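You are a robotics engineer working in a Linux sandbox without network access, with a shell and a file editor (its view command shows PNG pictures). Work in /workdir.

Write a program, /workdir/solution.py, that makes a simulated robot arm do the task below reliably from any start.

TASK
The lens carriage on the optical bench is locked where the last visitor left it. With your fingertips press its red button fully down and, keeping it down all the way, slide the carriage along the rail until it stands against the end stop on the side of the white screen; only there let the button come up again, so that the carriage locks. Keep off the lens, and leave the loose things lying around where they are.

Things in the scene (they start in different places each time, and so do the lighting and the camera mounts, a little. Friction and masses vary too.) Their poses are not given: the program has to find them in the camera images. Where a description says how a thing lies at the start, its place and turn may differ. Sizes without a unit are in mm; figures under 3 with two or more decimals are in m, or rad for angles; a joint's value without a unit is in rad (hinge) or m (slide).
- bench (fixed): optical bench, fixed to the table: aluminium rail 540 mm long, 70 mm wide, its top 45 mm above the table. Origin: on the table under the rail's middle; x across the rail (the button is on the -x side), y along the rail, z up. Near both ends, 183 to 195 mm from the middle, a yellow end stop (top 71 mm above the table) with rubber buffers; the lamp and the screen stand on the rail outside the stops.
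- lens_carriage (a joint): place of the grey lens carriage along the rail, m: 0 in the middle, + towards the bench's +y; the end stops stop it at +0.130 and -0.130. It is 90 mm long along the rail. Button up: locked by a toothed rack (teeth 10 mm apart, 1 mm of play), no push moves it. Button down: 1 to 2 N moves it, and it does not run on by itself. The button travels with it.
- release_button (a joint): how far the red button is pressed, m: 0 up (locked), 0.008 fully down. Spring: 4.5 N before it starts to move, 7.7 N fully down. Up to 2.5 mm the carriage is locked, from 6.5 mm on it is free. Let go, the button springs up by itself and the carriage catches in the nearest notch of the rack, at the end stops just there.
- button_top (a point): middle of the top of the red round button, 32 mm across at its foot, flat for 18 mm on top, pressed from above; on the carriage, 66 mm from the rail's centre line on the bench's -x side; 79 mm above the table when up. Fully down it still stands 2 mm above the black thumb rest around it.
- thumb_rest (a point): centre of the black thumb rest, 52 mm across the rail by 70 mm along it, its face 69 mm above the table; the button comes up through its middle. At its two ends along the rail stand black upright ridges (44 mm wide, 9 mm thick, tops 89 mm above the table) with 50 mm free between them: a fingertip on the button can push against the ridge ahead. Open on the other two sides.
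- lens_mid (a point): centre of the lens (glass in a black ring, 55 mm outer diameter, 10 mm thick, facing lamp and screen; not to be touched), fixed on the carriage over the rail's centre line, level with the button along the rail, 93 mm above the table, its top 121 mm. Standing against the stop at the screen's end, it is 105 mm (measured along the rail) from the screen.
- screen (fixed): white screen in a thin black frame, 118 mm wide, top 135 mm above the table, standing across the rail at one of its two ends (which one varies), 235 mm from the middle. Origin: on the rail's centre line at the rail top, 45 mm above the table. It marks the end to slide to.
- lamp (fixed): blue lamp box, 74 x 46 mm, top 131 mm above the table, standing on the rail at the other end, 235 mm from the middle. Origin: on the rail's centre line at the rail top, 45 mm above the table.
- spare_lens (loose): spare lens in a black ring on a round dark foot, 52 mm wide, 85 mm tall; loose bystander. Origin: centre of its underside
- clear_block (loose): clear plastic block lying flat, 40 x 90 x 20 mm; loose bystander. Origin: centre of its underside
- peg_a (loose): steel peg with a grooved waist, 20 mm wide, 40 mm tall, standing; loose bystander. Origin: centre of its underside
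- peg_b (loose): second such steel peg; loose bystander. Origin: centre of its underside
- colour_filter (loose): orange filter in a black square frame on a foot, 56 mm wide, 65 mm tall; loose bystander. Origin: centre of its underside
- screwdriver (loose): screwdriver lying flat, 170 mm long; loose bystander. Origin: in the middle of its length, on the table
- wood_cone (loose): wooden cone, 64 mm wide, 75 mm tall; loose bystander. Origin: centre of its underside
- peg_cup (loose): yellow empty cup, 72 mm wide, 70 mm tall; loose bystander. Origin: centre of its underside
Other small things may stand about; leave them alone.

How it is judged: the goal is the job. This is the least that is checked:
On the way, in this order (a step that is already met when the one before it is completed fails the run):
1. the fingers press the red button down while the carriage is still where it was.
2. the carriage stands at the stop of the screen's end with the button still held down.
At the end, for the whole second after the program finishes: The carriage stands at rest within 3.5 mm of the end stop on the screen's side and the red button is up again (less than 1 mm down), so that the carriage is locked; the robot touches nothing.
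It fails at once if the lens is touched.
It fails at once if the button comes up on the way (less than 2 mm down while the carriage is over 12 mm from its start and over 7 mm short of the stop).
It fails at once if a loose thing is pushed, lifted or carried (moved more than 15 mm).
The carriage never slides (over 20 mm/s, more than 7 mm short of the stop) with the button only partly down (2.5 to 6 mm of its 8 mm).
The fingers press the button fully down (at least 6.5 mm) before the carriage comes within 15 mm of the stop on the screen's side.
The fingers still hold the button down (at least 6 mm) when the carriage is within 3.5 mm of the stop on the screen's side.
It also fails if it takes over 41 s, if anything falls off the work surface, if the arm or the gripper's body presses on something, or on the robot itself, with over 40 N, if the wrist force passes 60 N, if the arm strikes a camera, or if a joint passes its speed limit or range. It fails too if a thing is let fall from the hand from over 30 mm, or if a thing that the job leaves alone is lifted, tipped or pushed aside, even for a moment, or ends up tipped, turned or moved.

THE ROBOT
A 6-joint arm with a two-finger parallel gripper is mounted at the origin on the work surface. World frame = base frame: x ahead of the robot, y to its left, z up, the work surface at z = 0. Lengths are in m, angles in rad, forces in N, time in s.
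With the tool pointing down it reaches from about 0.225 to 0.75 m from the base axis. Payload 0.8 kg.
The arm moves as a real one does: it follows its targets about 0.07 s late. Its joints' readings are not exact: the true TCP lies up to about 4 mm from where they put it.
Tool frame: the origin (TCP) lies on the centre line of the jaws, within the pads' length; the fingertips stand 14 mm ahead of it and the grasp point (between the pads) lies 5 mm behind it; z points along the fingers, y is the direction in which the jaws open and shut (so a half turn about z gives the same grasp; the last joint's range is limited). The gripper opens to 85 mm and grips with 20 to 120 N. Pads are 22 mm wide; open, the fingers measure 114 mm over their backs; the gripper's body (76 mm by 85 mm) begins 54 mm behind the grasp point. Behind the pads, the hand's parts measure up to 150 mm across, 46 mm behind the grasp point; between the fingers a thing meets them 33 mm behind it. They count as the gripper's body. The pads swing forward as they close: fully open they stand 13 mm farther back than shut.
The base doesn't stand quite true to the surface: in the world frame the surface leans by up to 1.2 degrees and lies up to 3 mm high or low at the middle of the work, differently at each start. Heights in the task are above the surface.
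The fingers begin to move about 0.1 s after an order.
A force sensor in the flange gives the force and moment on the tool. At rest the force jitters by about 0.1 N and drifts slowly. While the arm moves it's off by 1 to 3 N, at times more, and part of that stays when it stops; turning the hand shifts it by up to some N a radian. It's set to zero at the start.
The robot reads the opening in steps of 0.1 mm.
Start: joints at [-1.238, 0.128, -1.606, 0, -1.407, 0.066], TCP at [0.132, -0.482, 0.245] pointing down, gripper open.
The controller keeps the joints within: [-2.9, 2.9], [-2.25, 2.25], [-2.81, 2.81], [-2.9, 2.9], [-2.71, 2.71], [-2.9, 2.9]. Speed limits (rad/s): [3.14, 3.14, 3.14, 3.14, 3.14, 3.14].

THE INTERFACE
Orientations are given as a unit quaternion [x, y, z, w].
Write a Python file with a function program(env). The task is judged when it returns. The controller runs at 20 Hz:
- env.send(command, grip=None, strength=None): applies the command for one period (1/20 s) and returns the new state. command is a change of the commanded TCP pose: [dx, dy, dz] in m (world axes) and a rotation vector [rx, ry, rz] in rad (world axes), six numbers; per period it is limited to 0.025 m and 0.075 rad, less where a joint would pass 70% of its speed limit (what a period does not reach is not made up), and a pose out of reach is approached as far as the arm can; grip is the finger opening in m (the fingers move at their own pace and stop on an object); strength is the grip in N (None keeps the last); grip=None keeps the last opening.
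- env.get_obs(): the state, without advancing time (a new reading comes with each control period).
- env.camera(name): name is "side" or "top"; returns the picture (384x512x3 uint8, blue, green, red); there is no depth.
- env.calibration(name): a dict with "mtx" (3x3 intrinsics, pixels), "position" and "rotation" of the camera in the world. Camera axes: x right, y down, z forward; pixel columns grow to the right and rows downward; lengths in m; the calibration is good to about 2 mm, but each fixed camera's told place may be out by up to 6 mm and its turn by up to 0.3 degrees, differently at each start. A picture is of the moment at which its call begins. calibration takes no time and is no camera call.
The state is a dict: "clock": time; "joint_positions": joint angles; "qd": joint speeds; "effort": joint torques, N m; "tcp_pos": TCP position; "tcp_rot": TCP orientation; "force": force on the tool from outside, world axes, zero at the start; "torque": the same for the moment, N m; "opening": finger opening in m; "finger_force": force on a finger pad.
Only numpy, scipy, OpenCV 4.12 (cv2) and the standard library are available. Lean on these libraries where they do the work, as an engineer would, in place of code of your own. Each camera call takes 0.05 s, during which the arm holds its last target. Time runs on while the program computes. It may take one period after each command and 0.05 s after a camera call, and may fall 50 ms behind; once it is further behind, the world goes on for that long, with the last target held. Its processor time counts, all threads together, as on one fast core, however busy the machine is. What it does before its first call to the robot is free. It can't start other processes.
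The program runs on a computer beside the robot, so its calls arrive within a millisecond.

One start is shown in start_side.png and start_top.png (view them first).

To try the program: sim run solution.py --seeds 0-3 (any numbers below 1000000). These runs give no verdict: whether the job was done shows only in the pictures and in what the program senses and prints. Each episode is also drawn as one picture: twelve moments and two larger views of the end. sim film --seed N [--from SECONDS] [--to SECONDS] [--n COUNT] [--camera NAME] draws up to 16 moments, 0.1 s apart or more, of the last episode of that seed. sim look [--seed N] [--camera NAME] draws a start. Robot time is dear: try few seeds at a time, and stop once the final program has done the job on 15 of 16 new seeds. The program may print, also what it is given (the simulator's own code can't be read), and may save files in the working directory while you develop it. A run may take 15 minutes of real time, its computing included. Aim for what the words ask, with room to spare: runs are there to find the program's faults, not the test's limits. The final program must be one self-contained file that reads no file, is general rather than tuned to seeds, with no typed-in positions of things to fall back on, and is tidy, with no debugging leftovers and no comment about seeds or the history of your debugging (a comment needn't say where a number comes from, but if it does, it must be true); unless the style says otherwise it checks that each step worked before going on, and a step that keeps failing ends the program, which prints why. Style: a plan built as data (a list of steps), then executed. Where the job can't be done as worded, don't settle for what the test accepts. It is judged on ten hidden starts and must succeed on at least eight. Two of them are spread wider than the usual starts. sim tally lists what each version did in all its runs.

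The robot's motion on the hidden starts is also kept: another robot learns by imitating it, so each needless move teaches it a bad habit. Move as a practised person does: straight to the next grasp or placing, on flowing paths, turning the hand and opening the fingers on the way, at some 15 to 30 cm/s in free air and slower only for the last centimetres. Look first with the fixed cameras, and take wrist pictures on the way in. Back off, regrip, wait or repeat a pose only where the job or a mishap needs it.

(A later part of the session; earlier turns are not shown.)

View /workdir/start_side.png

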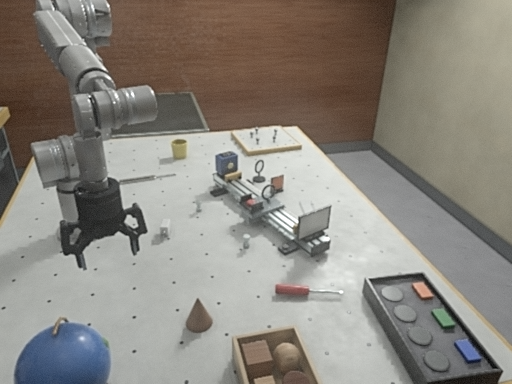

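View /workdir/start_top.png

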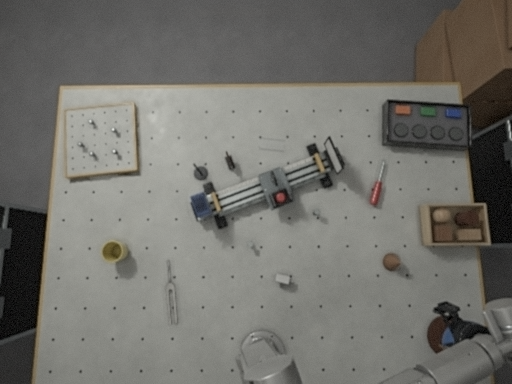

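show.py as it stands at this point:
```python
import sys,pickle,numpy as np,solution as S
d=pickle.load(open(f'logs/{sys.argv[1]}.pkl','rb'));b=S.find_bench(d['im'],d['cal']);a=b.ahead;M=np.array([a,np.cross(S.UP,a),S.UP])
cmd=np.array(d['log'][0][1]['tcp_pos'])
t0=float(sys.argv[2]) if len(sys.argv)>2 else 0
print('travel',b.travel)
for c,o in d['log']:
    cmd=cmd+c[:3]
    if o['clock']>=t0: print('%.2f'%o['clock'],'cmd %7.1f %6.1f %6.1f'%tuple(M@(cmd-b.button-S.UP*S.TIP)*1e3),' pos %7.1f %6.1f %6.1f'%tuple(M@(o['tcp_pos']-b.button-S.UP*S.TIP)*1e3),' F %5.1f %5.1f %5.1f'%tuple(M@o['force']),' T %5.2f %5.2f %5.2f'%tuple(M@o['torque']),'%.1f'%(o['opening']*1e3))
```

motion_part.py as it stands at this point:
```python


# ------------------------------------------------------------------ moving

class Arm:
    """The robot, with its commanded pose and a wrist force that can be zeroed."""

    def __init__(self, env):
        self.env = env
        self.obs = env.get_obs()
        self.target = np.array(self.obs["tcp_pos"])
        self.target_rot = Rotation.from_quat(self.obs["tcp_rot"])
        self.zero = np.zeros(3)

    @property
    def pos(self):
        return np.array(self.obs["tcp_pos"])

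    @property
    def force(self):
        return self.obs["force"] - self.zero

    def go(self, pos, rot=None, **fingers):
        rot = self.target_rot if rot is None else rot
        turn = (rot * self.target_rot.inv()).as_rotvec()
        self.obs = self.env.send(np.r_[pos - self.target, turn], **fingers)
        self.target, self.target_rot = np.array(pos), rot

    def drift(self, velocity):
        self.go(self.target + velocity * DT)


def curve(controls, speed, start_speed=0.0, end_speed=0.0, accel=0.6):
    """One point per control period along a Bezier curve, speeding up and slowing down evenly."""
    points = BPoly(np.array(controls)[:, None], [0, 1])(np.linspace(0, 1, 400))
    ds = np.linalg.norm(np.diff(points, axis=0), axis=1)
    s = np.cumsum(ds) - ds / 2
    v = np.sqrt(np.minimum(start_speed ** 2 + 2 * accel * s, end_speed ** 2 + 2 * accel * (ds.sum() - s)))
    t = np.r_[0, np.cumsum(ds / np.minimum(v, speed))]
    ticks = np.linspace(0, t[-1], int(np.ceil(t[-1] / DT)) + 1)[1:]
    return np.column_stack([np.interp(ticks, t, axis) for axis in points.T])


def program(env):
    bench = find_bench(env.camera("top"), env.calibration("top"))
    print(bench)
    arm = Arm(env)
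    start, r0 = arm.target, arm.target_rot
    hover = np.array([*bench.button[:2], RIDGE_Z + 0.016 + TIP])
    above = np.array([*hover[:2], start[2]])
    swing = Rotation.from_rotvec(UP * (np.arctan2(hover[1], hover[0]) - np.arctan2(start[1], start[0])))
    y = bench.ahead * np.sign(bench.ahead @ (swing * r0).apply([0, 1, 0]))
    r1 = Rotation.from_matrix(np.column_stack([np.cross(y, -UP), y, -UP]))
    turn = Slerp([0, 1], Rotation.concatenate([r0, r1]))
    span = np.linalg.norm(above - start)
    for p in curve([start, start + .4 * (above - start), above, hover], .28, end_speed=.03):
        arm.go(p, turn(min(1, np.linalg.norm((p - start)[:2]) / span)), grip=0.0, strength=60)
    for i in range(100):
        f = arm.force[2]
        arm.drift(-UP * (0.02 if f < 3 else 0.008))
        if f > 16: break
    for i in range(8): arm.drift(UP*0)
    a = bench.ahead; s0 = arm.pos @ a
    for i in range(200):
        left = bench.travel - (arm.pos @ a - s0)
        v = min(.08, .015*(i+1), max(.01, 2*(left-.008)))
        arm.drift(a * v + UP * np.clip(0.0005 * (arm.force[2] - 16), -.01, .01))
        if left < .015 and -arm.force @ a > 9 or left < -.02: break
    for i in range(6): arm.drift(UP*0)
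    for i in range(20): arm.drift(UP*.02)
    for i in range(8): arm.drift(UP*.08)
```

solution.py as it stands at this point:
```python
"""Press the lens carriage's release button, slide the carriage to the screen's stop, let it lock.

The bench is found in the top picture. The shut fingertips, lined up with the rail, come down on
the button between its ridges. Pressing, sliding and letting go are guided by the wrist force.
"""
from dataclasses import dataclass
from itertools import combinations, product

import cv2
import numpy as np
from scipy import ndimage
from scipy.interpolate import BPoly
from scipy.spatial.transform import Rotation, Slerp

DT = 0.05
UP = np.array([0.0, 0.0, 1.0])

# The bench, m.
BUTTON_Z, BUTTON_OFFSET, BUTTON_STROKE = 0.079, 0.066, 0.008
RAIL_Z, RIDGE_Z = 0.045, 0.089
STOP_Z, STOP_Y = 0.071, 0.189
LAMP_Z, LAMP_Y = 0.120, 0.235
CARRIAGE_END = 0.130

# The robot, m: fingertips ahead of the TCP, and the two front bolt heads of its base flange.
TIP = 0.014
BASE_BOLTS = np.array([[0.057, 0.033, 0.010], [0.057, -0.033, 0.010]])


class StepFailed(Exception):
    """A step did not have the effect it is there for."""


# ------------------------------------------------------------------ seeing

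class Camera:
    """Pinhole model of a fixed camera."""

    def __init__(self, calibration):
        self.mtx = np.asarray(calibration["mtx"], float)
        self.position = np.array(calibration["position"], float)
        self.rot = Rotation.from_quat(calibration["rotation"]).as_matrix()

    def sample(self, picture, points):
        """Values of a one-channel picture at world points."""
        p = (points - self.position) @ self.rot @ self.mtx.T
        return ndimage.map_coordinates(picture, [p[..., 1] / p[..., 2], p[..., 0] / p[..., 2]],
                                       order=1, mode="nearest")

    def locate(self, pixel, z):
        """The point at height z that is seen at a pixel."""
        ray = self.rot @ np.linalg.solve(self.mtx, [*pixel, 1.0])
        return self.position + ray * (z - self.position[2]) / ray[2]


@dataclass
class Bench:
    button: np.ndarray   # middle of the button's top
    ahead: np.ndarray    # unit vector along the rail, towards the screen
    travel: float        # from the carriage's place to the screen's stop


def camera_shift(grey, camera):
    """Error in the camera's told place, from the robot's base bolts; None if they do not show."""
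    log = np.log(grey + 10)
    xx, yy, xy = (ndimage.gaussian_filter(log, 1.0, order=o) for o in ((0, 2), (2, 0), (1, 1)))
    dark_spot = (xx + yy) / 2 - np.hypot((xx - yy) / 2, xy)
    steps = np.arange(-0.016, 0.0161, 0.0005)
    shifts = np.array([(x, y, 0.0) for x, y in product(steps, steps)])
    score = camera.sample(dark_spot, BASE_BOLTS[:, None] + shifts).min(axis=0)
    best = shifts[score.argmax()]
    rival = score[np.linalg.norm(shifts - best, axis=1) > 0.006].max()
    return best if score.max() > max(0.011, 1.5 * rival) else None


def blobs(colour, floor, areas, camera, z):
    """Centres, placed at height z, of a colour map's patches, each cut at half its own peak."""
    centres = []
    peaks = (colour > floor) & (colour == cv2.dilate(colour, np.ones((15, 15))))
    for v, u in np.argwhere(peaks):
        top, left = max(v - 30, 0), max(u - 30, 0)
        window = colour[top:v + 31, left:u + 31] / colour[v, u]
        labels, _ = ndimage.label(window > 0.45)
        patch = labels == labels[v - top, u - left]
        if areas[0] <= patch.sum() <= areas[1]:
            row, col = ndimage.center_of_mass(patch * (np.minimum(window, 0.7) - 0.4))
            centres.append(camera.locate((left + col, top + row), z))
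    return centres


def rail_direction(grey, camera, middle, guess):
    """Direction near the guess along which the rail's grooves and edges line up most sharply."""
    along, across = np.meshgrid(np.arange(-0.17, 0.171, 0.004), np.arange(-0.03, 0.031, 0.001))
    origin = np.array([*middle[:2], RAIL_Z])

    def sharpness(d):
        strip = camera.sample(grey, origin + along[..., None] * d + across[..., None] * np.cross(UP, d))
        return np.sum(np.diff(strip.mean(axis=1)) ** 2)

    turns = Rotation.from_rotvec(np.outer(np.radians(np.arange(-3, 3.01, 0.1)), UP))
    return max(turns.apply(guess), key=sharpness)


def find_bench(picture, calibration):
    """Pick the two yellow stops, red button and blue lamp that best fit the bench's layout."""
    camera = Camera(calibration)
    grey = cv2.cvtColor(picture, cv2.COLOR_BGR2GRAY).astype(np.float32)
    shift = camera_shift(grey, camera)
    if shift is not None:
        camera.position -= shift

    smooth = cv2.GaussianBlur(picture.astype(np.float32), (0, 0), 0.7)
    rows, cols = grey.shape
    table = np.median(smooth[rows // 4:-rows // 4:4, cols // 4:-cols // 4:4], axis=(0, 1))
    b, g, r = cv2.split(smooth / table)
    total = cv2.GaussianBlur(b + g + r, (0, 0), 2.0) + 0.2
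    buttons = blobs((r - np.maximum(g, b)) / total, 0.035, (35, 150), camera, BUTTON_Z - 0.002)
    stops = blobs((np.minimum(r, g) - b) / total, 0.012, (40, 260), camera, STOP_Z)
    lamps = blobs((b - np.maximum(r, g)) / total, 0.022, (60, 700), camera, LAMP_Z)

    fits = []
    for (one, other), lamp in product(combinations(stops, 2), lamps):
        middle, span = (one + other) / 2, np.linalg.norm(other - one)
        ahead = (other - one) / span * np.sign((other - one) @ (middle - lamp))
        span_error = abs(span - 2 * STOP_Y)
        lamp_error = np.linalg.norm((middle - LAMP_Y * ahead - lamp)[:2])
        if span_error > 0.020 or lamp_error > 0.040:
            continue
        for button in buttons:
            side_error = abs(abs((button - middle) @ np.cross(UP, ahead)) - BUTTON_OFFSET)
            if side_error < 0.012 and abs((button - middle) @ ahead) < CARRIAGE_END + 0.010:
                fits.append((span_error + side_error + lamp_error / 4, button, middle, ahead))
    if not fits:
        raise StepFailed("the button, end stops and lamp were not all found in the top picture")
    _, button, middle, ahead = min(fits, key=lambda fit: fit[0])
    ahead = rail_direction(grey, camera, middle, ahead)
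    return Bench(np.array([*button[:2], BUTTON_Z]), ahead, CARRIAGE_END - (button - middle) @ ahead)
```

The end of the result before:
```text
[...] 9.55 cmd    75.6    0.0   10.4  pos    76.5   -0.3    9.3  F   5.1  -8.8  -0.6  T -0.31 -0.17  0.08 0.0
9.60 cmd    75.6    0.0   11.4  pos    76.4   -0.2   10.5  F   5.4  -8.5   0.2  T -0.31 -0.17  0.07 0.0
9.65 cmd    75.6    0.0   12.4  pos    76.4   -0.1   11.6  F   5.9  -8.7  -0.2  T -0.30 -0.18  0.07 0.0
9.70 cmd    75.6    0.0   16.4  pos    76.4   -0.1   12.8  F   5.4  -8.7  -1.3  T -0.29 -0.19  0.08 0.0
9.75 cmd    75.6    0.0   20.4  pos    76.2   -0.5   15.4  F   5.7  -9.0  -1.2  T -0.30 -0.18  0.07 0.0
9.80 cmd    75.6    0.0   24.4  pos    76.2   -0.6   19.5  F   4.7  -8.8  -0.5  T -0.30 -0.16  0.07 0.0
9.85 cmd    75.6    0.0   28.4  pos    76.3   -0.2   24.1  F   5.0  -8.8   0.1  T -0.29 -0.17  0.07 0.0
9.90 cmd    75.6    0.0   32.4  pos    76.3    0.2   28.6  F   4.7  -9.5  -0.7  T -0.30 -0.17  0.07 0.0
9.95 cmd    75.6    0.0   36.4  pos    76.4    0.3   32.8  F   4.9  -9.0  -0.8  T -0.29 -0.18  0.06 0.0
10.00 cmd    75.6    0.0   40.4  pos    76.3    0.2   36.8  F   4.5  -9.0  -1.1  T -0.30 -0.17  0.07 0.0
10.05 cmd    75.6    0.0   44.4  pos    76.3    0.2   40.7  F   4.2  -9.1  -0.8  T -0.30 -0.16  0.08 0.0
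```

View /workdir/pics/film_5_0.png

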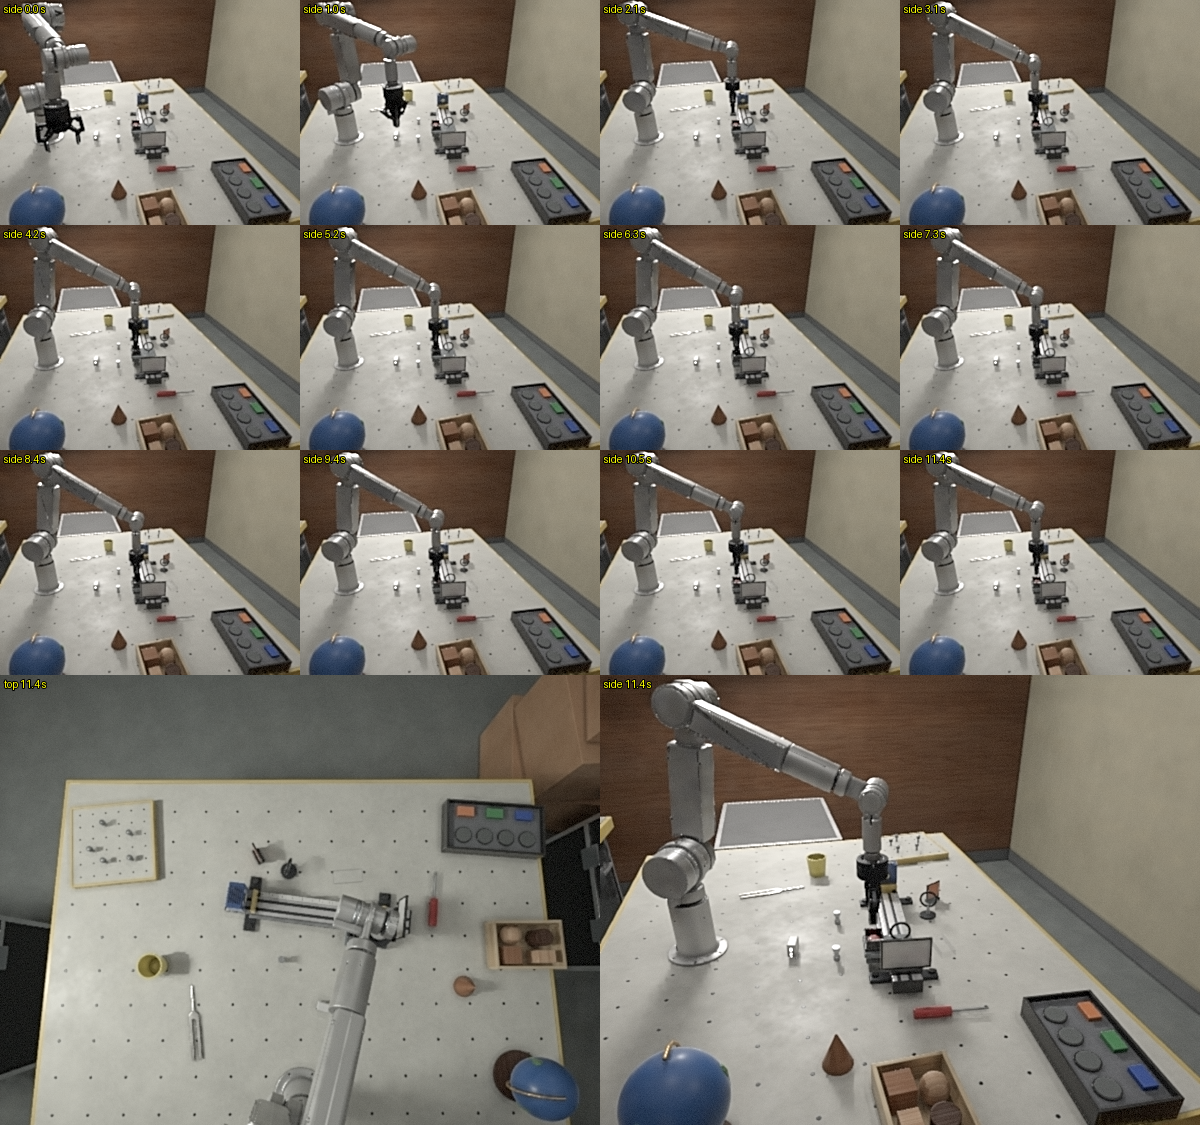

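```bash
cd /workdir; python3 - <<'E'
s=open('vision_part.py').read()
s=s.replace("from itertools import combinations, product\n","from itertools import combinations, product\nfrom typing import Callable, Optional\n")
a=s.index("# The bench, m.");b=s.index("class StepFailed")
s=s[:a]+'''# The bench, m.
BUTTON_Z, BUTTON_OFFSET, BUTTON_STROKE = 0.079, 0.066, 0.008
RAIL_Z, RIDGE_Z = 0.045, 0.089
STOP_Z, STOP_Y = 0.071, 0.189
LAMP_Z, LAMP_Y = 0.120, 0.235
CARRIAGE_END = 0.130

# The robot, m: fingertips ahead of the TCP and of the force sensor; its base flange's front bolts.
TIP, SENSOR_TO_TIP = 0.014, 0.200
BASE_BOLTS = np.array([[0.057, 0.033, 0.010], [0.057, -0.033, 0.010]])

# Forces, N. The button's spring gives 4.5 to 7.7 N; the free carriage takes 1 to 2 N.
TOUCH, BOTTOMED, HOLD = 2.5, 11.0, 16.0
AT_STOP, JAMMED = 6.0, 20.0
GIVE = 0.001   # m/s that the hand yields per newton of unwanted force

TRIES = 3


'''+s[b:]
s+='''

# ------------------------------------------------------------------ moving

class Arm:
    """The robot, with its commanded pose and a force sensor that can be zeroed."""

    def __init__(self, env):
        self.env = env
        self.states = [env.get_obs()]
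        self.target = self.pos
        self.target_rot = Rotation.from_quat(self.state["tcp_rot"])
        self.zero = {"force": np.zeros(3), "torque": np.zeros(3)}

    @property
    def state(self):
        return self.states[-1]

    @property
    def pos(self):
        return np.array(self.state["tcp_pos"])

    @property
    def velocity(self):
        return (self.pos - self.states[-2]["tcp_pos"]) / DT

    @property
    def force(self):
        return self.state["force"] - self.zero["force"]

    @property
    def torque(self):
        return self.state["torque"] - self.zero["torque"]

    def tare(self):
        self.zero = {key: np.mean([s[key] for s in self.states[-4:]], axis=0) for key in self.zero}

    def go(self, pos, rot=None, **fingers):
        """Command a pose for one period."""
        rot = self.target_rot if rot is None else rot
        turn = (rot * self.target_rot.inv()).as_rotvec()
        self.states.append(self.env.send(np.r_[pos - self.target, turn], **fingers))
        self.target, self.target_rot = np.array(pos), rot

    def glide(self, velocity):
        """Command a velocity for one period."""
        self.go(self.target + velocity * DT)


def curve(controls, speed, start_speed=0.0, end_speed=0.0, accel=0.6):
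    """One point per period along a Bezier curve, speeding up and slowing down evenly."""
    points = BPoly(np.array(controls)[:, None], [0, 1])(np.linspace(0, 1, 400))
    ds = np.linalg.norm(np.diff(points, axis=0), axis=1)
    s = np.cumsum(ds) - ds / 2
    v = np.sqrt(np.minimum(start_speed ** 2 + 2 * accel * s, end_speed ** 2 + 2 * accel * (ds.sum() - s)))
    t = np.r_[0, np.cumsum(ds / np.minimum(v, speed))]
    ticks = np.linspace(0, t[-1], int(np.ceil(t[-1] / DT)) + 1)[1:]
    return np.column_stack([np.interp(ticks, t, axis) for axis in points.T])


def yield_across(arm, bench):
    """Velocity that eases the force across the rail."""
    across = np.cross(UP, bench.ahead)
    return GIVE * (arm.force @ across) * across


# ------------------------------------------------------------------ the steps

def reach(arm, bench, clearance, speed, end_speed):
    """Sweep to just above the ridges, shutting the fingers and lining them up with the rail."""
    start, start_rot = arm.target, arm.target_rot
    hover = np.array([*bench.button[:2], RIDGE_Z + clearance + TIP])
    above = np.array([*hover[:2], start[2]])

    # The hand's wide side lies along the rail, clear of the lens; it turns along with the base.
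    swing = Rotation.from_rotvec(UP * (np.arctan2(hover[1], hover[0]) - np.arctan2(start[1], start[0])))
    jaws = bench.ahead * np.copysign(1, bench.ahead @ (swing * start_rot).apply([0, 1, 0]))
    end_rot = Rotation.from_matrix(np.column_stack([np.cross(jaws, -UP), jaws, -UP]))
    turn = Slerp([0, 1], Rotation.concatenate([start_rot, end_rot]))
    span = np.linalg.norm(above - start)
    turn_rate = (end_rot * start_rot.inv()).magnitude() * speed / span
    speed /= max(1.0, turn_rate / 1.2)

    for point in curve([start, start + 0.4 * (above - start), above, hover], speed, end_speed=end_speed):
        progress = min(1.0, np.linalg.norm((point - start)[:2]) / span)
        arm.go(point, turn(progress), grip=0.0, strength=60)
    if np.linalg.norm((arm.pos - hover)[:2]) > 0.004 or arm.state["opening"] > 0.002:
        raise StepFailed("the hand did not arrive over the button with its fingers shut")
    arm.tare()


def press(arm, bench, speed, stroke_speed):
    """Go down until something hard is met; the spring's stroke before it proves it is the button."""
    free_height = arm.pos[2]
    while arm.force[2] < BOTTOMED:
        if arm.target[2] - TIP < BUTTON_Z - BUTTON_STROKE - 0.018:
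            raise StepFailed("the fingertips met nothing firm where the button should be")
        if arm.force[2] < TOUCH:
            free_height = arm.pos[2]
            arm.glide(-speed * UP)
        else:
            arm.glide(-stroke_speed * UP + yield_across(arm, bench))
    stroke = free_height - arm.pos[2]
    if stroke < 0.8 * BUTTON_STROKE:
        raise StepFailed(f"the fingertips met something hard after a stroke of {stroke * 1e3:.1f} mm")


def step_off_ridge(arm, bench):
    """Hop along the rail, away from the side on which the wrist's moment says the fingers stand."""
    force, across = arm.force, np.cross(UP, bench.ahead)
    side = np.sign(-SENSOR_TO_TIP * (force @ bench.ahead) - arm.torque @ across)
    if force[2] < BOTTOMED:
        raise StepFailed("there is no contact to tell where the button is")
    landing = arm.pos + 0.004 * UP - 0.010 * side * bench.ahead
    controls = [arm.target, arm.pos + 0.012 * UP, landing + 0.006 * UP, landing]
    for point in curve(controls, 0.06, end_speed=0.03):
        arm.go(point)


def slide(arm, bench, speed, creep, accel):
    """Carry the button along the rail under a steady press until the stop stalls the hand."""
    end = arm.pos @ bench.ahead + bench.travel
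    v = 0.0
    while True:
        left = end - arm.pos @ bench.ahead
        resistance = -arm.force @ bench.ahead
        stalled = arm.velocity @ bench.ahead < creep / 2
        if left < 0.015 and resistance > AT_STOP and stalled:
            return
        if resistance > JAMMED:
            raise StepFailed(f"the carriage is stuck {left * 1e3:.0f} mm short of the stop")
        if arm.force[2] < TOUCH:
            raise StepFailed("the fingertips lost the button")
        if left < -0.030:
            raise StepFailed("no stop was felt where the picture showed it")
        to_creep = max(0.0, end - 0.010 - arm.target @ bench.ahead)
        v = min(speed, v + accel * DT, np.sqrt(creep ** 2 + 2 * accel * to_creep))
        arm.glide(v * bench.ahead + GIVE * (arm.force[2] - HOLD) * UP + yield_across(arm, bench))


def let_go(arm, bench, stroke_speed, height, speed):
    """Rise, easing the push on the stop; the button must follow the fingertips all the way up."""
    bottom = arm.pos
    free = bottom + (BUTTON_STROKE + 0.004) * UP
    lean = bottom + 0.002 * bench.ahead
    followed = 0.0
    for point in curve([arm.target, lean, free], stroke_speed, end_speed=stroke_speed):
        arm.go(point)
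        if arm.force[2] > TOUCH - 0.5:
            followed = arm.pos[2] - bottom[2]
    for point in curve([free, bottom + height * UP], speed, start_speed=stroke_speed):
        arm.go(point)
    if followed < 0.6 * BUTTON_STROKE:
        raise StepFailed(f"the button was felt to rise only {followed * 1e3:.1f} mm")


# ------------------------------------------------------------------ the plan

@dataclass
class Step:
    name: str
    action: Callable
    settings: dict
    remedy: Optional[Callable] = None   # done after a failure, before the next try


PLAN = [
    Step("reach over the button", reach, dict(clearance=0.012, speed=0.28, end_speed=0.03)),
    Step("press the button", press, dict(speed=0.03, stroke_speed=0.015), remedy=step_off_ridge),
    Step("slide to the stop", slide, dict(speed=0.12, creep=0.02, accel=0.35)),
    Step("let the button up", let_go, dict(stroke_speed=0.03, height=0.06, speed=0.2)),
]


def attempt(action, remedy):
    """Run an action; where there is a remedy, apply it after a failure and try again."""
    for _ in range(TRIES - 1 if remedy else 0):
        try:
            return action()
        except StepFailed as failure:
            print(f"Trying again: {failure}.")
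            remedy()
    return action()


def program(env):
    doing = "find the bench"
    try:
        bench = attempt(lambda: find_bench(env.camera("top"), env.calibration("top")), lambda: None)
        arm = Arm(env)
        for step in PLAN:
            doing = step.name
            attempt(partial(step.action, arm, bench, **step.settings),
                    step.remedy and partial(step.remedy, arm, bench))
    except StepFailed as failure:
        print(f"Stopped, could not {doing}: {failure}.")
    else:
        print("The carriage is locked against the stop at the screen's end.")
'''
s=s.replace("from itertools","from functools import partial\nfrom itertools")
open('solution.py','w').write(s)
E
cat > summ.py <<'E'
import sys,pickle,numpy as np,solution as S
for tag in sys.argv[1:]:
    d=pickle.load(open(f'logs/{tag}.pkl','rb'));b=S.find_bench(d['im'],d['cal']);a=b.ahead;M=np.array([a,np.cross(S.UP,a),S.UP])
    L=[o for c,o in d['log']];P=np.array([M@(o['tcp_pos']-b.button-S.UP*S.TIP)*1e3 for o in L]);F=np.array([M@o['force'] for o in L])
    i=np.argmax(P[:,2]<26);F=F-F[i-2:i+2].mean(0)
    j=i+np.argmax(F[i:,2]>11);t=i+np.argmax(F[i:,2]>2.5);k=j+np.argmin(F[j:,0])
    m=k-5
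    print(tag,'trav %.1f got %.1f touch z %.1f bottom %.1f endz %.1f | Fz %.1f..%.1f along min %.1f (stop %.1f) across %.1f | end F'%(b.travel*1e3,P[k,0]-P[j,0],P[t,2],P[j,2],P[k,2],F[j:k,2].min(),F[j:k,2].max(),F[j:m,0].min(),F[k,0],abs(F[j:k,1]).max()),F[-1].round(1),'T %.1f'%L[-1]['clock'])
E
cat solution.py wrap.py > dev.py; sim run dev.py --seeds 1,5,11 | tee out.txt; python3 summ.py $(awk '/log /{print $2}' out.txt)
```

```text
seed 1: ran (8.5 s, 0.05 s of it while the program computed)
  peaks (forces smoothed over 0.04 s; joint_speed as a share of its limit): {'wrist_N': 20.04, 'joint_speed': 0.23}
  printed:
    The carriage is locked against the stop at the screen's end.
    log fcb1d6
seed 5: ran (8.55 s, 0.05 s of it while the program computed)
  peaks (forces smoothed over 0.04 s; joint_speed as a share of its limit): {'wrist_N': 18.69, 'joint_speed': 0.25}
  printed:
    The carriage is locked against the stop at the screen's end.
    log 0594cc
seed 11: ran (8.66 s, 0.06 s of it while the program computed)
  peaks (forces smoothed over 0.04 s; joint_speed as a share of its limit): {'wrist_N': 21.52, 'joint_speed': 0.22}
  printed:
    The carriage is locked against the stop at the screen's end.
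    log ae168e
seed 1 drawn, picture: /workdir/pics/film_8_1.png
seed 5 drawn, picture: /workdir/pics/film_8_5.png
seed 11 drawn, picture: /workdir/pics/film_8_11.png
3 run
fcb1d6 trav 158.1 got 159.9 touch z 2.0 bottom -4.9 endz -5.8 | Fz 11.8..18.0 along min -2.7 (stop -8.0) across 3.2 | end F [ 0.  -0.5  0.1] T 7.1
0594cc trav 69.4 got 71.1 touch z 2.3 bottom -4.8 endz -3.6 | Fz 14.6..18.1 along min -2.4 (stop -7.3) across 5.2 | end F [-0.   0.7 -0.6] T 7.2
ae168e trav 158.9 got 160.7 touch z -2.4 bottom -9.4 endz -9.2 | Fz 14.3..20.4 along min -3.7 (stop -9.2) across 4.7 | end F [ 0.4 -0.1  0.2] T 7.3
```

```bash
cd /workdir; python3 show.py ae168e 2.3; sim film --seed 11 --from 2.4 --to 8 --n 12 --camera side
```

View /workdir/pics/film_8_11.png

```text
travel 0.15892774899227982
2.31 cmd    -4.5   -0.5   47.7  pos    -8.7   -0.6   60.0  F   0.9  -1.6   0.5  T -0.00 -0.07  0.03 0.0
2.36 cmd    -2.1   -0.3   39.8  pos    -4.2    0.0   50.9  F   1.5  -1.9   0.1  T -0.00 -0.06  0.00 0.0
2.41 cmd    -0.8   -0.1   33.2  pos    -1.6    0.5   42.5  F   0.8  -2.4   0.9  T  0.01 -0.04  0.01 0.0
2.46 cmd    -0.2   -0.0   28.0  pos    -0.3    0.9   35.4  F   1.1  -1.5   0.3  T  0.01 -0.03 -0.01 0.0
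2.51 cmd    -0.0   -0.0   24.3  pos     0.1    0.9   29.8  F   1.1  -0.7   0.3  T  0.00 -0.02  0.00 0.0
2.56 cmd    -0.0   -0.0   22.0  pos     0.2    0.8   25.7  F   1.0  -1.2   0.4  T -0.01  0.00  0.00 0.0
2.61 cmd    -0.0   -0.0   20.5  pos     0.2    0.7   23.1  F   0.8  -0.7   0.4  T -0.00 -0.01  0.01 0.0
2.66 cmd    -0.0   -0.0   19.0  pos     0.3    0.5   21.6  F   1.1  -1.4   0.5  T -0.01 -0.02 -0.00 0.0
2.71 cmd    -0.0   -0.0   17.5  pos     0.4    0.2   20.5  F   0.7  -1.1   0.4  T -0.01 -0.01  0.01 0.0
2.76 cmd    -0.0   -0.0   16.0  pos     0.4   -0.1   19.3  F   1.2  -1.3   0.8  T -0.01  0.00  0.00 0.0
2.81 cmd    -0.0   -0.0   14.5  pos     0.4   -0.3   17.7  F   1.2  -1.7   0.7  T -0.01  0.00  0.01 0.0
2.86 cmd    -0.0   -0.0   13.0  pos     0.3   -0.3   16.1  F   0.9  -1.4   0.7  T -0.01 -0.00  0.02 0.0
2.91 cmd    -0.0   -0.0   11.5  pos     0.1   -0.3   14.4  F   1.0  -0.9   0.8  T -0.00 -0.00 -0.00 0.0
2.96 cmd    -0.0   -0.0   10.0  pos    -0.0   -0.3   12.7  F   0.8  -1.1   0.9  T  0.00 -0.01  0.00 0.0
3.01 cmd    -0.0   -0.0    8.5  pos    -0.1   -0.3   11.1  F   1.2  -1.0   0.5  T  0.01  0.01  0.01 0.0
3.06 cmd    -0.0   -0.0    7.0  pos    -0.1   -0.3    9.5  F   1.2  -1.0   0.5  T  0.00  0.00  0.02 0.0
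3.11 cmd    -0.0   -0.0    5.5  pos    -0.1   -0.3    8.0  F   0.9  -1.2   0.7  T  0.00 -0.01  0.01 0.0
3.16 cmd    -0.0   -0.0    4.0  pos    -0.2   -0.3    6.4  F   0.9  -1.0   0.6  T  0.01 -0.00 -0.00 0.0
3.21 cmd    -0.0   -0.0    2.5  pos    -0.2   -0.3    4.9  F   0.5  -1.0   0.4  T  0.00 -0.00  0.02 0.0
3.26 cmd    -0.0   -0.0    1.0  pos    -0.2   -0.3    3.4  F   1.2  -1.4  -0.1  T  0.01 -0.00  0.01 0.0
3.31 cmd    -0.0   -0.0   -0.5  pos    -0.2   -0.3    1.9  F   1.2  -0.9   0.1  T -0.00 -0.01  0.00 0.0
3.36 cmd    -0.0   -0.0   -2.0  pos    -0.2   -0.3    0.4  F   1.4  -0.5   0.1  T  0.00  0.00  0.00 0.0
3.41 cmd    -0.0   -0.0   -3.5  pos    -0.2   -0.3   -1.1  F   1.2  -0.7   0.5  T  0.00 -0.01  0.02 0.0
3.46 cmd    -0.0   -0.0   -5.0  pos    -0.1   -0.3   -2.4  F   1.0   0.4   5.5  T  0.33  0.05  0.01 0.0
3.51 cmd    -0.0    0.1   -5.7  pos    -0.1   -0.4   -3.5  F   0.1   1.1   5.8  T  0.36  0.04 -0.00 0.0
3.56 cmd    -0.0    0.2   -6.5  pos    -0.1   -0.4   -4.6  F   0.7   1.1   6.0  T  0.35  0.02  0.00 0.0
3.61 cmd    -0.0    0.3   -7.2  pos    -0.1   -0.4   -5.3  F   0.3   0.4   6.3  T  0.32  0.01 -0.01 0.0
3.66 cmd    -0.0    0.4   -8.0  pos    -0.1   -0.4   -5.9  F   0.8   1.3   6.8  T  0.32  0.02  0.01 0.0
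3.71 cmd    -0.0    0.6   -8.7  pos    -0.1   -0.4   -6.5  F   0.8   1.3   6.8  T  0.31  0.02  0.01 0.0
3.76 cmd    -0.0    0.7   -9.5  pos    -0.1   -0.4   -7.2  F   1.0   0.8   6.9  T  0.29  0.01  0.01 0.0
3.81 cmd    -0.0    0.8  -10.2  pos    -0.1   -0.4   -7.8  F   1.1   0.3   7.1  T  0.27  0.00  0.02 0.0
3.86 cmd    -0.0    0.9  -11.0  pos    -0.1   -0.4   -8.5  F   0.9   0.4   7.5  T  0.26 -0.00  0.00 0.0
3.91 cmd    -0.0    1.0  -11.7  pos    -0.1   -0.4   -9.2  F   1.1   0.7   7.5  T  0.25  0.01  0.02 0.0
3.96 cmd    -0.0    1.1  -12.5  pos     0.0   -0.4   -9.4  F   1.2   3.5  18.4  T  0.75  0.03  0.01 0.0
4.01 cmd     0.9    1.4  -12.4  pos     0.2   -0.4   -9.5  F   0.5   3.7  19.7  T  0.83  0.08  0.01 0.0
4.06 cmd     2.6    1.6  -12.2  pos     0.8   -0.4   -9.4  F  -0.1   2.3  17.8  T  0.54  0.13  0.02 0.0
4.11 cmd     5.2    1.8  -12.2  pos     2.1   -0.3   -9.4  F  -0.9   0.6  15.8  T  0.26  0.19  0.01 0.0
4.16 cmd     8.7    1.9  -12.2  pos     4.4   -0.3   -9.4  F  -1.3   0.2  14.6  T  0.27  0.25  0.01 0.0
4.21 cmd    13.1    2.0  -12.3  pos     7.7   -0.3   -9.4  F  -1.9   1.6  16.3  T  0.42  0.30  0.01 0.0
4.26 cmd    18.4    2.1  -12.3  pos    11.9   -0.3   -9.4  F  -1.2   1.5  15.8  T  0.32  0.36  0.02 0.0
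4.31 cmd    24.4    2.3  -12.3  pos    16.9   -0.3   -9.4  F  -1.8   0.6  15.5  T  0.27  0.40  0.00 0.0
4.36 cmd    30.4    2.4  -12.4  pos    22.7   -0.3   -9.4  F  -0.6  -0.4  15.9  T  0.24  0.41  0.01 0.0
4.41 cmd    36.4    2.4  -12.4  pos    28.8   -0.3   -9.4  F  -1.5   0.1  17.0  T  0.23  0.40  0.00 0.0
4.46 cmd    42.4    2.5  -12.4  pos    35.0   -0.3   -9.3  F  -1.5   1.0  17.1  T  0.18  0.39  0.00 0.0
4.51 cmd    48.4    2.6  -12.4  pos    41.1   -0.3   -9.4  F  -1.7   0.6  16.5  T  0.12  0.38  0.01 0.0
4.56 cmd    54.4    2.7  -12.4  pos    47.1   -0.2   -9.3  F  -2.4  -0.2  15.2  T  0.06  0.38  0.01 0.0
4.61 cmd    60.4    2.8  -12.4  pos    53.1   -0.2   -9.3  F  -1.9   0.1  15.4  T -0.01  0.39 -0.00 0.0
4.66 cmd    66.4    2.9  -12.5  pos    59.1   -0.2   -9.3  F  -1.9  -0.5  16.3  T -0.01  0.39  0.01 0.0
4.71 cmd    72.4    2.9  -12.5  pos    65.2   -0.2   -9.3  F  -2.0  -0.6  16.0  T -0.03  0.38  0.00 0.0
4.76 cmd    78.4    3.0  -12.5  pos    71.2   -0.2   -9.3  F  -1.3  -0.1  15.5  T -0.04  0.38  0.01 0.0
4.81 cmd    84.4    3.0  -12.6  pos    77.2   -0.2   -9.3  F  -1.3  -0.4  15.9  T -0.07  0.39  0.02 0.0
4.86 cmd    90.4    3.1  -12.6  pos    83.2   -0.2   -9.3  F  -1.5  -1.0  16.6  T -0.07  0.39  0.00 0.0
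4.91 cmd    96.4    3.1  -12.6  pos    89.2   -0.2   -9.3  F  -1.6  -0.5  15.4  T -0.09  0.38  0.00 0.0
4.96 cmd   102.4    3.1  -12.7  pos    95.3   -0.2   -9.3  F  -1.7  -2.1  15.6  T -0.10  0.37  0.01 0.0
5.01 cmd   108.4    3.1  -12.7  pos   101.3   -0.2   -9.2  F  -2.3  -1.5  16.1  T -0.10  0.38  0.00 0.0
5.06 cmd   114.4    3.1  -12.7  pos   107.3   -0.1   -9.2  F  -2.7  -0.8  16.9  T -0.05  0.38  0.00 0.0
5.11 cmd   120.4    3.1  -12.7  pos   113.3   -0.2   -9.2  F  -1.9  -0.0  16.9  T -0.04  0.39  0.00 0.0
5.16 cmd   126.4    3.2  -12.7  pos   119.3   -0.1   -9.2  F  -1.1  -0.9  15.9  T -0.09  0.39  0.01 0.0
5.21 cmd   132.4    3.2  -12.7  pos   125.3   -0.1   -9.2  F  -1.4  -0.6  15.1  T -0.13  0.39  0.00 0.0
5.26 cmd   137.8    3.3  -12.8  pos   131.3   -0.1   -9.2  F  -1.8  -1.7  16.6  T -0.14  0.37 -0.00 0.0
5.31 cmd   142.4    3.3  -12.8  pos   137.0   -0.1   -9.2  F  -1.2  -0.8  16.4  T -0.09  0.30  0.01 0.0
5.36 cmd   145.9    3.3  -12.8  pos   142.0   -0.1   -9.2  F  -0.3  -1.0  15.8  T -0.07  0.24  0.01 0.0
5.41 cmd   148.4    3.3  -12.8  pos   146.0   -0.1   -9.1  F  -0.7  -1.2  16.3  T -0.08  0.16  0.00 0.0
5.46 cmd   149.8    3.3  -12.8  pos   148.9   -0.1   -9.1  F  -0.1  -1.2  15.2  T -0.09  0.10  0.00 0.0
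5.51 cmd   150.8    3.3  -12.9  pos   150.7   -0.1   -9.2  F   0.6  -0.9  15.5  T -0.10  0.07 -0.01 0.0
5.56 cmd   151.8    3.4  -12.9  pos   151.8   -0.1   -9.1  F   0.2  -1.4  15.8  T -0.13  0.09  0.01 0.0
5.61 cmd   152.8    3.4  -13.0  pos   152.7   -0.1   -9.1  F  -0.5  -1.4  15.7  T -0.15  0.08 -0.00 0.0
5.66 cmd   153.8    3.4  -13.0  pos   153.5   -0.1   -9.1  F   0.3  -1.4  15.3  T -0.13  0.09 -0.00 0.0
5.71 cmd   154.8    3.4  -13.1  pos   154.4   -0.1   -9.1  F  -0.5  -1.5  15.4  T -0.11  0.09  0.02 0.0
5.76 cmd   155.8    3.4  -13.1  pos   155.4   -0.1   -9.1  F  -0.3  -1.9  15.8  T -0.05  0.09  0.01 0.0
5.81 cmd   156.8    3.3  -13.2  pos   156.5   -0.1   -9.1  F  -0.4  -1.2  16.2  T -0.03  0.09 -0.00 0.0
5.86 cmd   157.8    3.3  -13.2  pos   157.5   -0.1   -9.1  F  -0.2  -1.5  16.6  T -0.02  0.08  0.01 0.0
5.91 cmd   158.8    3.3  -13.2  pos   158.5   -0.1   -9.1  F   0.6  -1.0  16.3  T -0.03  0.09  0.00 0.0
5.96 cmd   159.8    3.4  -13.2  pos   159.5   -0.1   -9.1  F  -0.0  -1.1  16.3  T -0.03  0.10  0.01 0.0
6.01 cmd   160.8    3.4  -13.2  pos   160.5   -0.1   -9.1  F  -0.1  -1.1  16.3  T -0.06  0.40 -0.01 0.0
6.06 cmd   161.8    3.4  -13.2  pos   160.5   -0.1   -9.2  F  -3.5  -1.1  18.7  T -0.09  0.83  0.00 0.0
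6.11 cmd   162.8    3.4  -13.1  pos   160.7   -0.1   -9.2  F  -7.0  -0.3  20.8  T -0.01  1.46 -0.02 0.0
6.16 cmd   162.8    2.9  -12.5  pos   160.8   -0.1   -9.2  F  -8.2   0.1  20.3  T  0.09  1.70 -0.01 0.0
6.21 cmd   162.7    2.2  -11.2  pos   160.8   -0.1   -9.1  F  -7.4  -0.0  16.5  T  0.04  1.59 -0.01 0.0
6.26 cmd   162.5    1.6   -9.9  pos   160.7   -0.1   -9.0  F  -5.0  -0.1  10.0  T  0.08  1.07  0.00 0.0
6.31 cmd   162.4    1.1   -8.5  pos   160.7   -0.2   -8.8  F  -4.0  -0.5   7.2  T -0.02  0.82 -0.01 -0.0
6.36 cmd   162.2    0.8   -7.2  pos   160.6   -0.2   -8.3  F  -2.7  -0.6   7.0  T  0.06  0.59 -0.01 -0.0
6.41 cmd   162.0    0.5   -5.7  pos   160.6   -0.2   -7.5  F  -1.8  -0.1   6.8  T  0.13  0.49  0.01 -0.0
6.46 cmd   161.8    0.3   -4.3  pos   160.6   -0.2   -6.3  F  -1.6   0.2   5.5  T  0.20  0.39 -0.00 -0.0
6.51 cmd   161.6    0.1   -2.9  pos   160.6   -0.2   -5.1  F  -0.6   1.1   5.2  T  0.26  0.31 -0.00 -0.0
6.56 cmd   161.4    0.0   -1.5  pos   160.5   -0.2   -3.7  F  -0.1   0.8   5.0  T  0.26  0.21  0.00 -0.0
6.61 cmd   161.1   -0.0   -0.0  pos   160.5   -0.2   -2.4  F   0.6   1.0   4.4  T  0.28  0.10  0.00 -0.0
6.66 cmd   160.9   -0.1    1.4  pos   160.5   -0.1   -0.9  F   0.7   0.8   3.5  T  0.24  0.02  0.01 -0.0
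6.71 cmd   160.7   -0.1    2.8  pos   160.3   -0.2    0.3  F   1.6  -1.4  -1.3  T -0.00 -0.01 -0.01 0.0
6.76 cmd   160.7   -0.1    4.9  pos   159.9   -0.1    1.6  F   1.3  -0.6  -0.6  T  0.01 -0.00 -0.00 0.0
6.81 cmd   160.7   -0.1    8.3  pos   159.7   -0.0    3.5  F   2.0  -0.6  -1.4  T  0.00  0.00  0.01 0.0
6.86 cmd   160.7   -0.1   12.9  pos   159.6    0.1    6.6  F   1.2  -0.7  -0.8  T  0.02  0.00  0.01 0.0
6.91 cmd   160.7   -0.1   18.9  pos   159.7    0.0   11.1  F   1.3  -2.3  -0.1  T  0.01  0.00  0.01 0.0
6.96 cmd   160.7   -0.1   26.2  pos   159.8   -0.0   17.1  F   1.7  -2.1  -0.8  T  0.00 -0.00  0.01 0.0
7.01 cmd   160.7   -0.1   33.6  pos   160.0   -0.1   24.6  F   0.7  -0.8  -0.2  T -0.00 -0.01 -0.00 0.0
7.06 cmd   160.7   -0.1   39.7  pos   160.3   -0.4   32.6  F   0.6  -0.9  -0.2  T -0.00  0.00  0.01 0.0
7.11 cmd   160.7   -0.1   44.4  pos   160.7   -0.7   39.9  F   0.3  -0.5   0.6  T  0.00 -0.00  0.00 0.0
7.16 cmd   160.7   -0.1   47.9  pos   161.0   -0.9   45.5  F   0.4  -0.1   0.8  T -0.00 -0.00 -0.00 0.0
7.21 cmd   160.7   -0.1   50.0  pos   161.0   -0.9   49.3  F   0.7  -1.0   0.5  T  0.02 -0.01  0.01 0.0
7.26 cmd   160.7   -0.1   50.8  pos   160.9   -0.8   51.5  F   1.4  -1.1   0.6  T  0.01 -0.01  0.02 0.0
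picture: /workdir/pics/part_0_11.png
```

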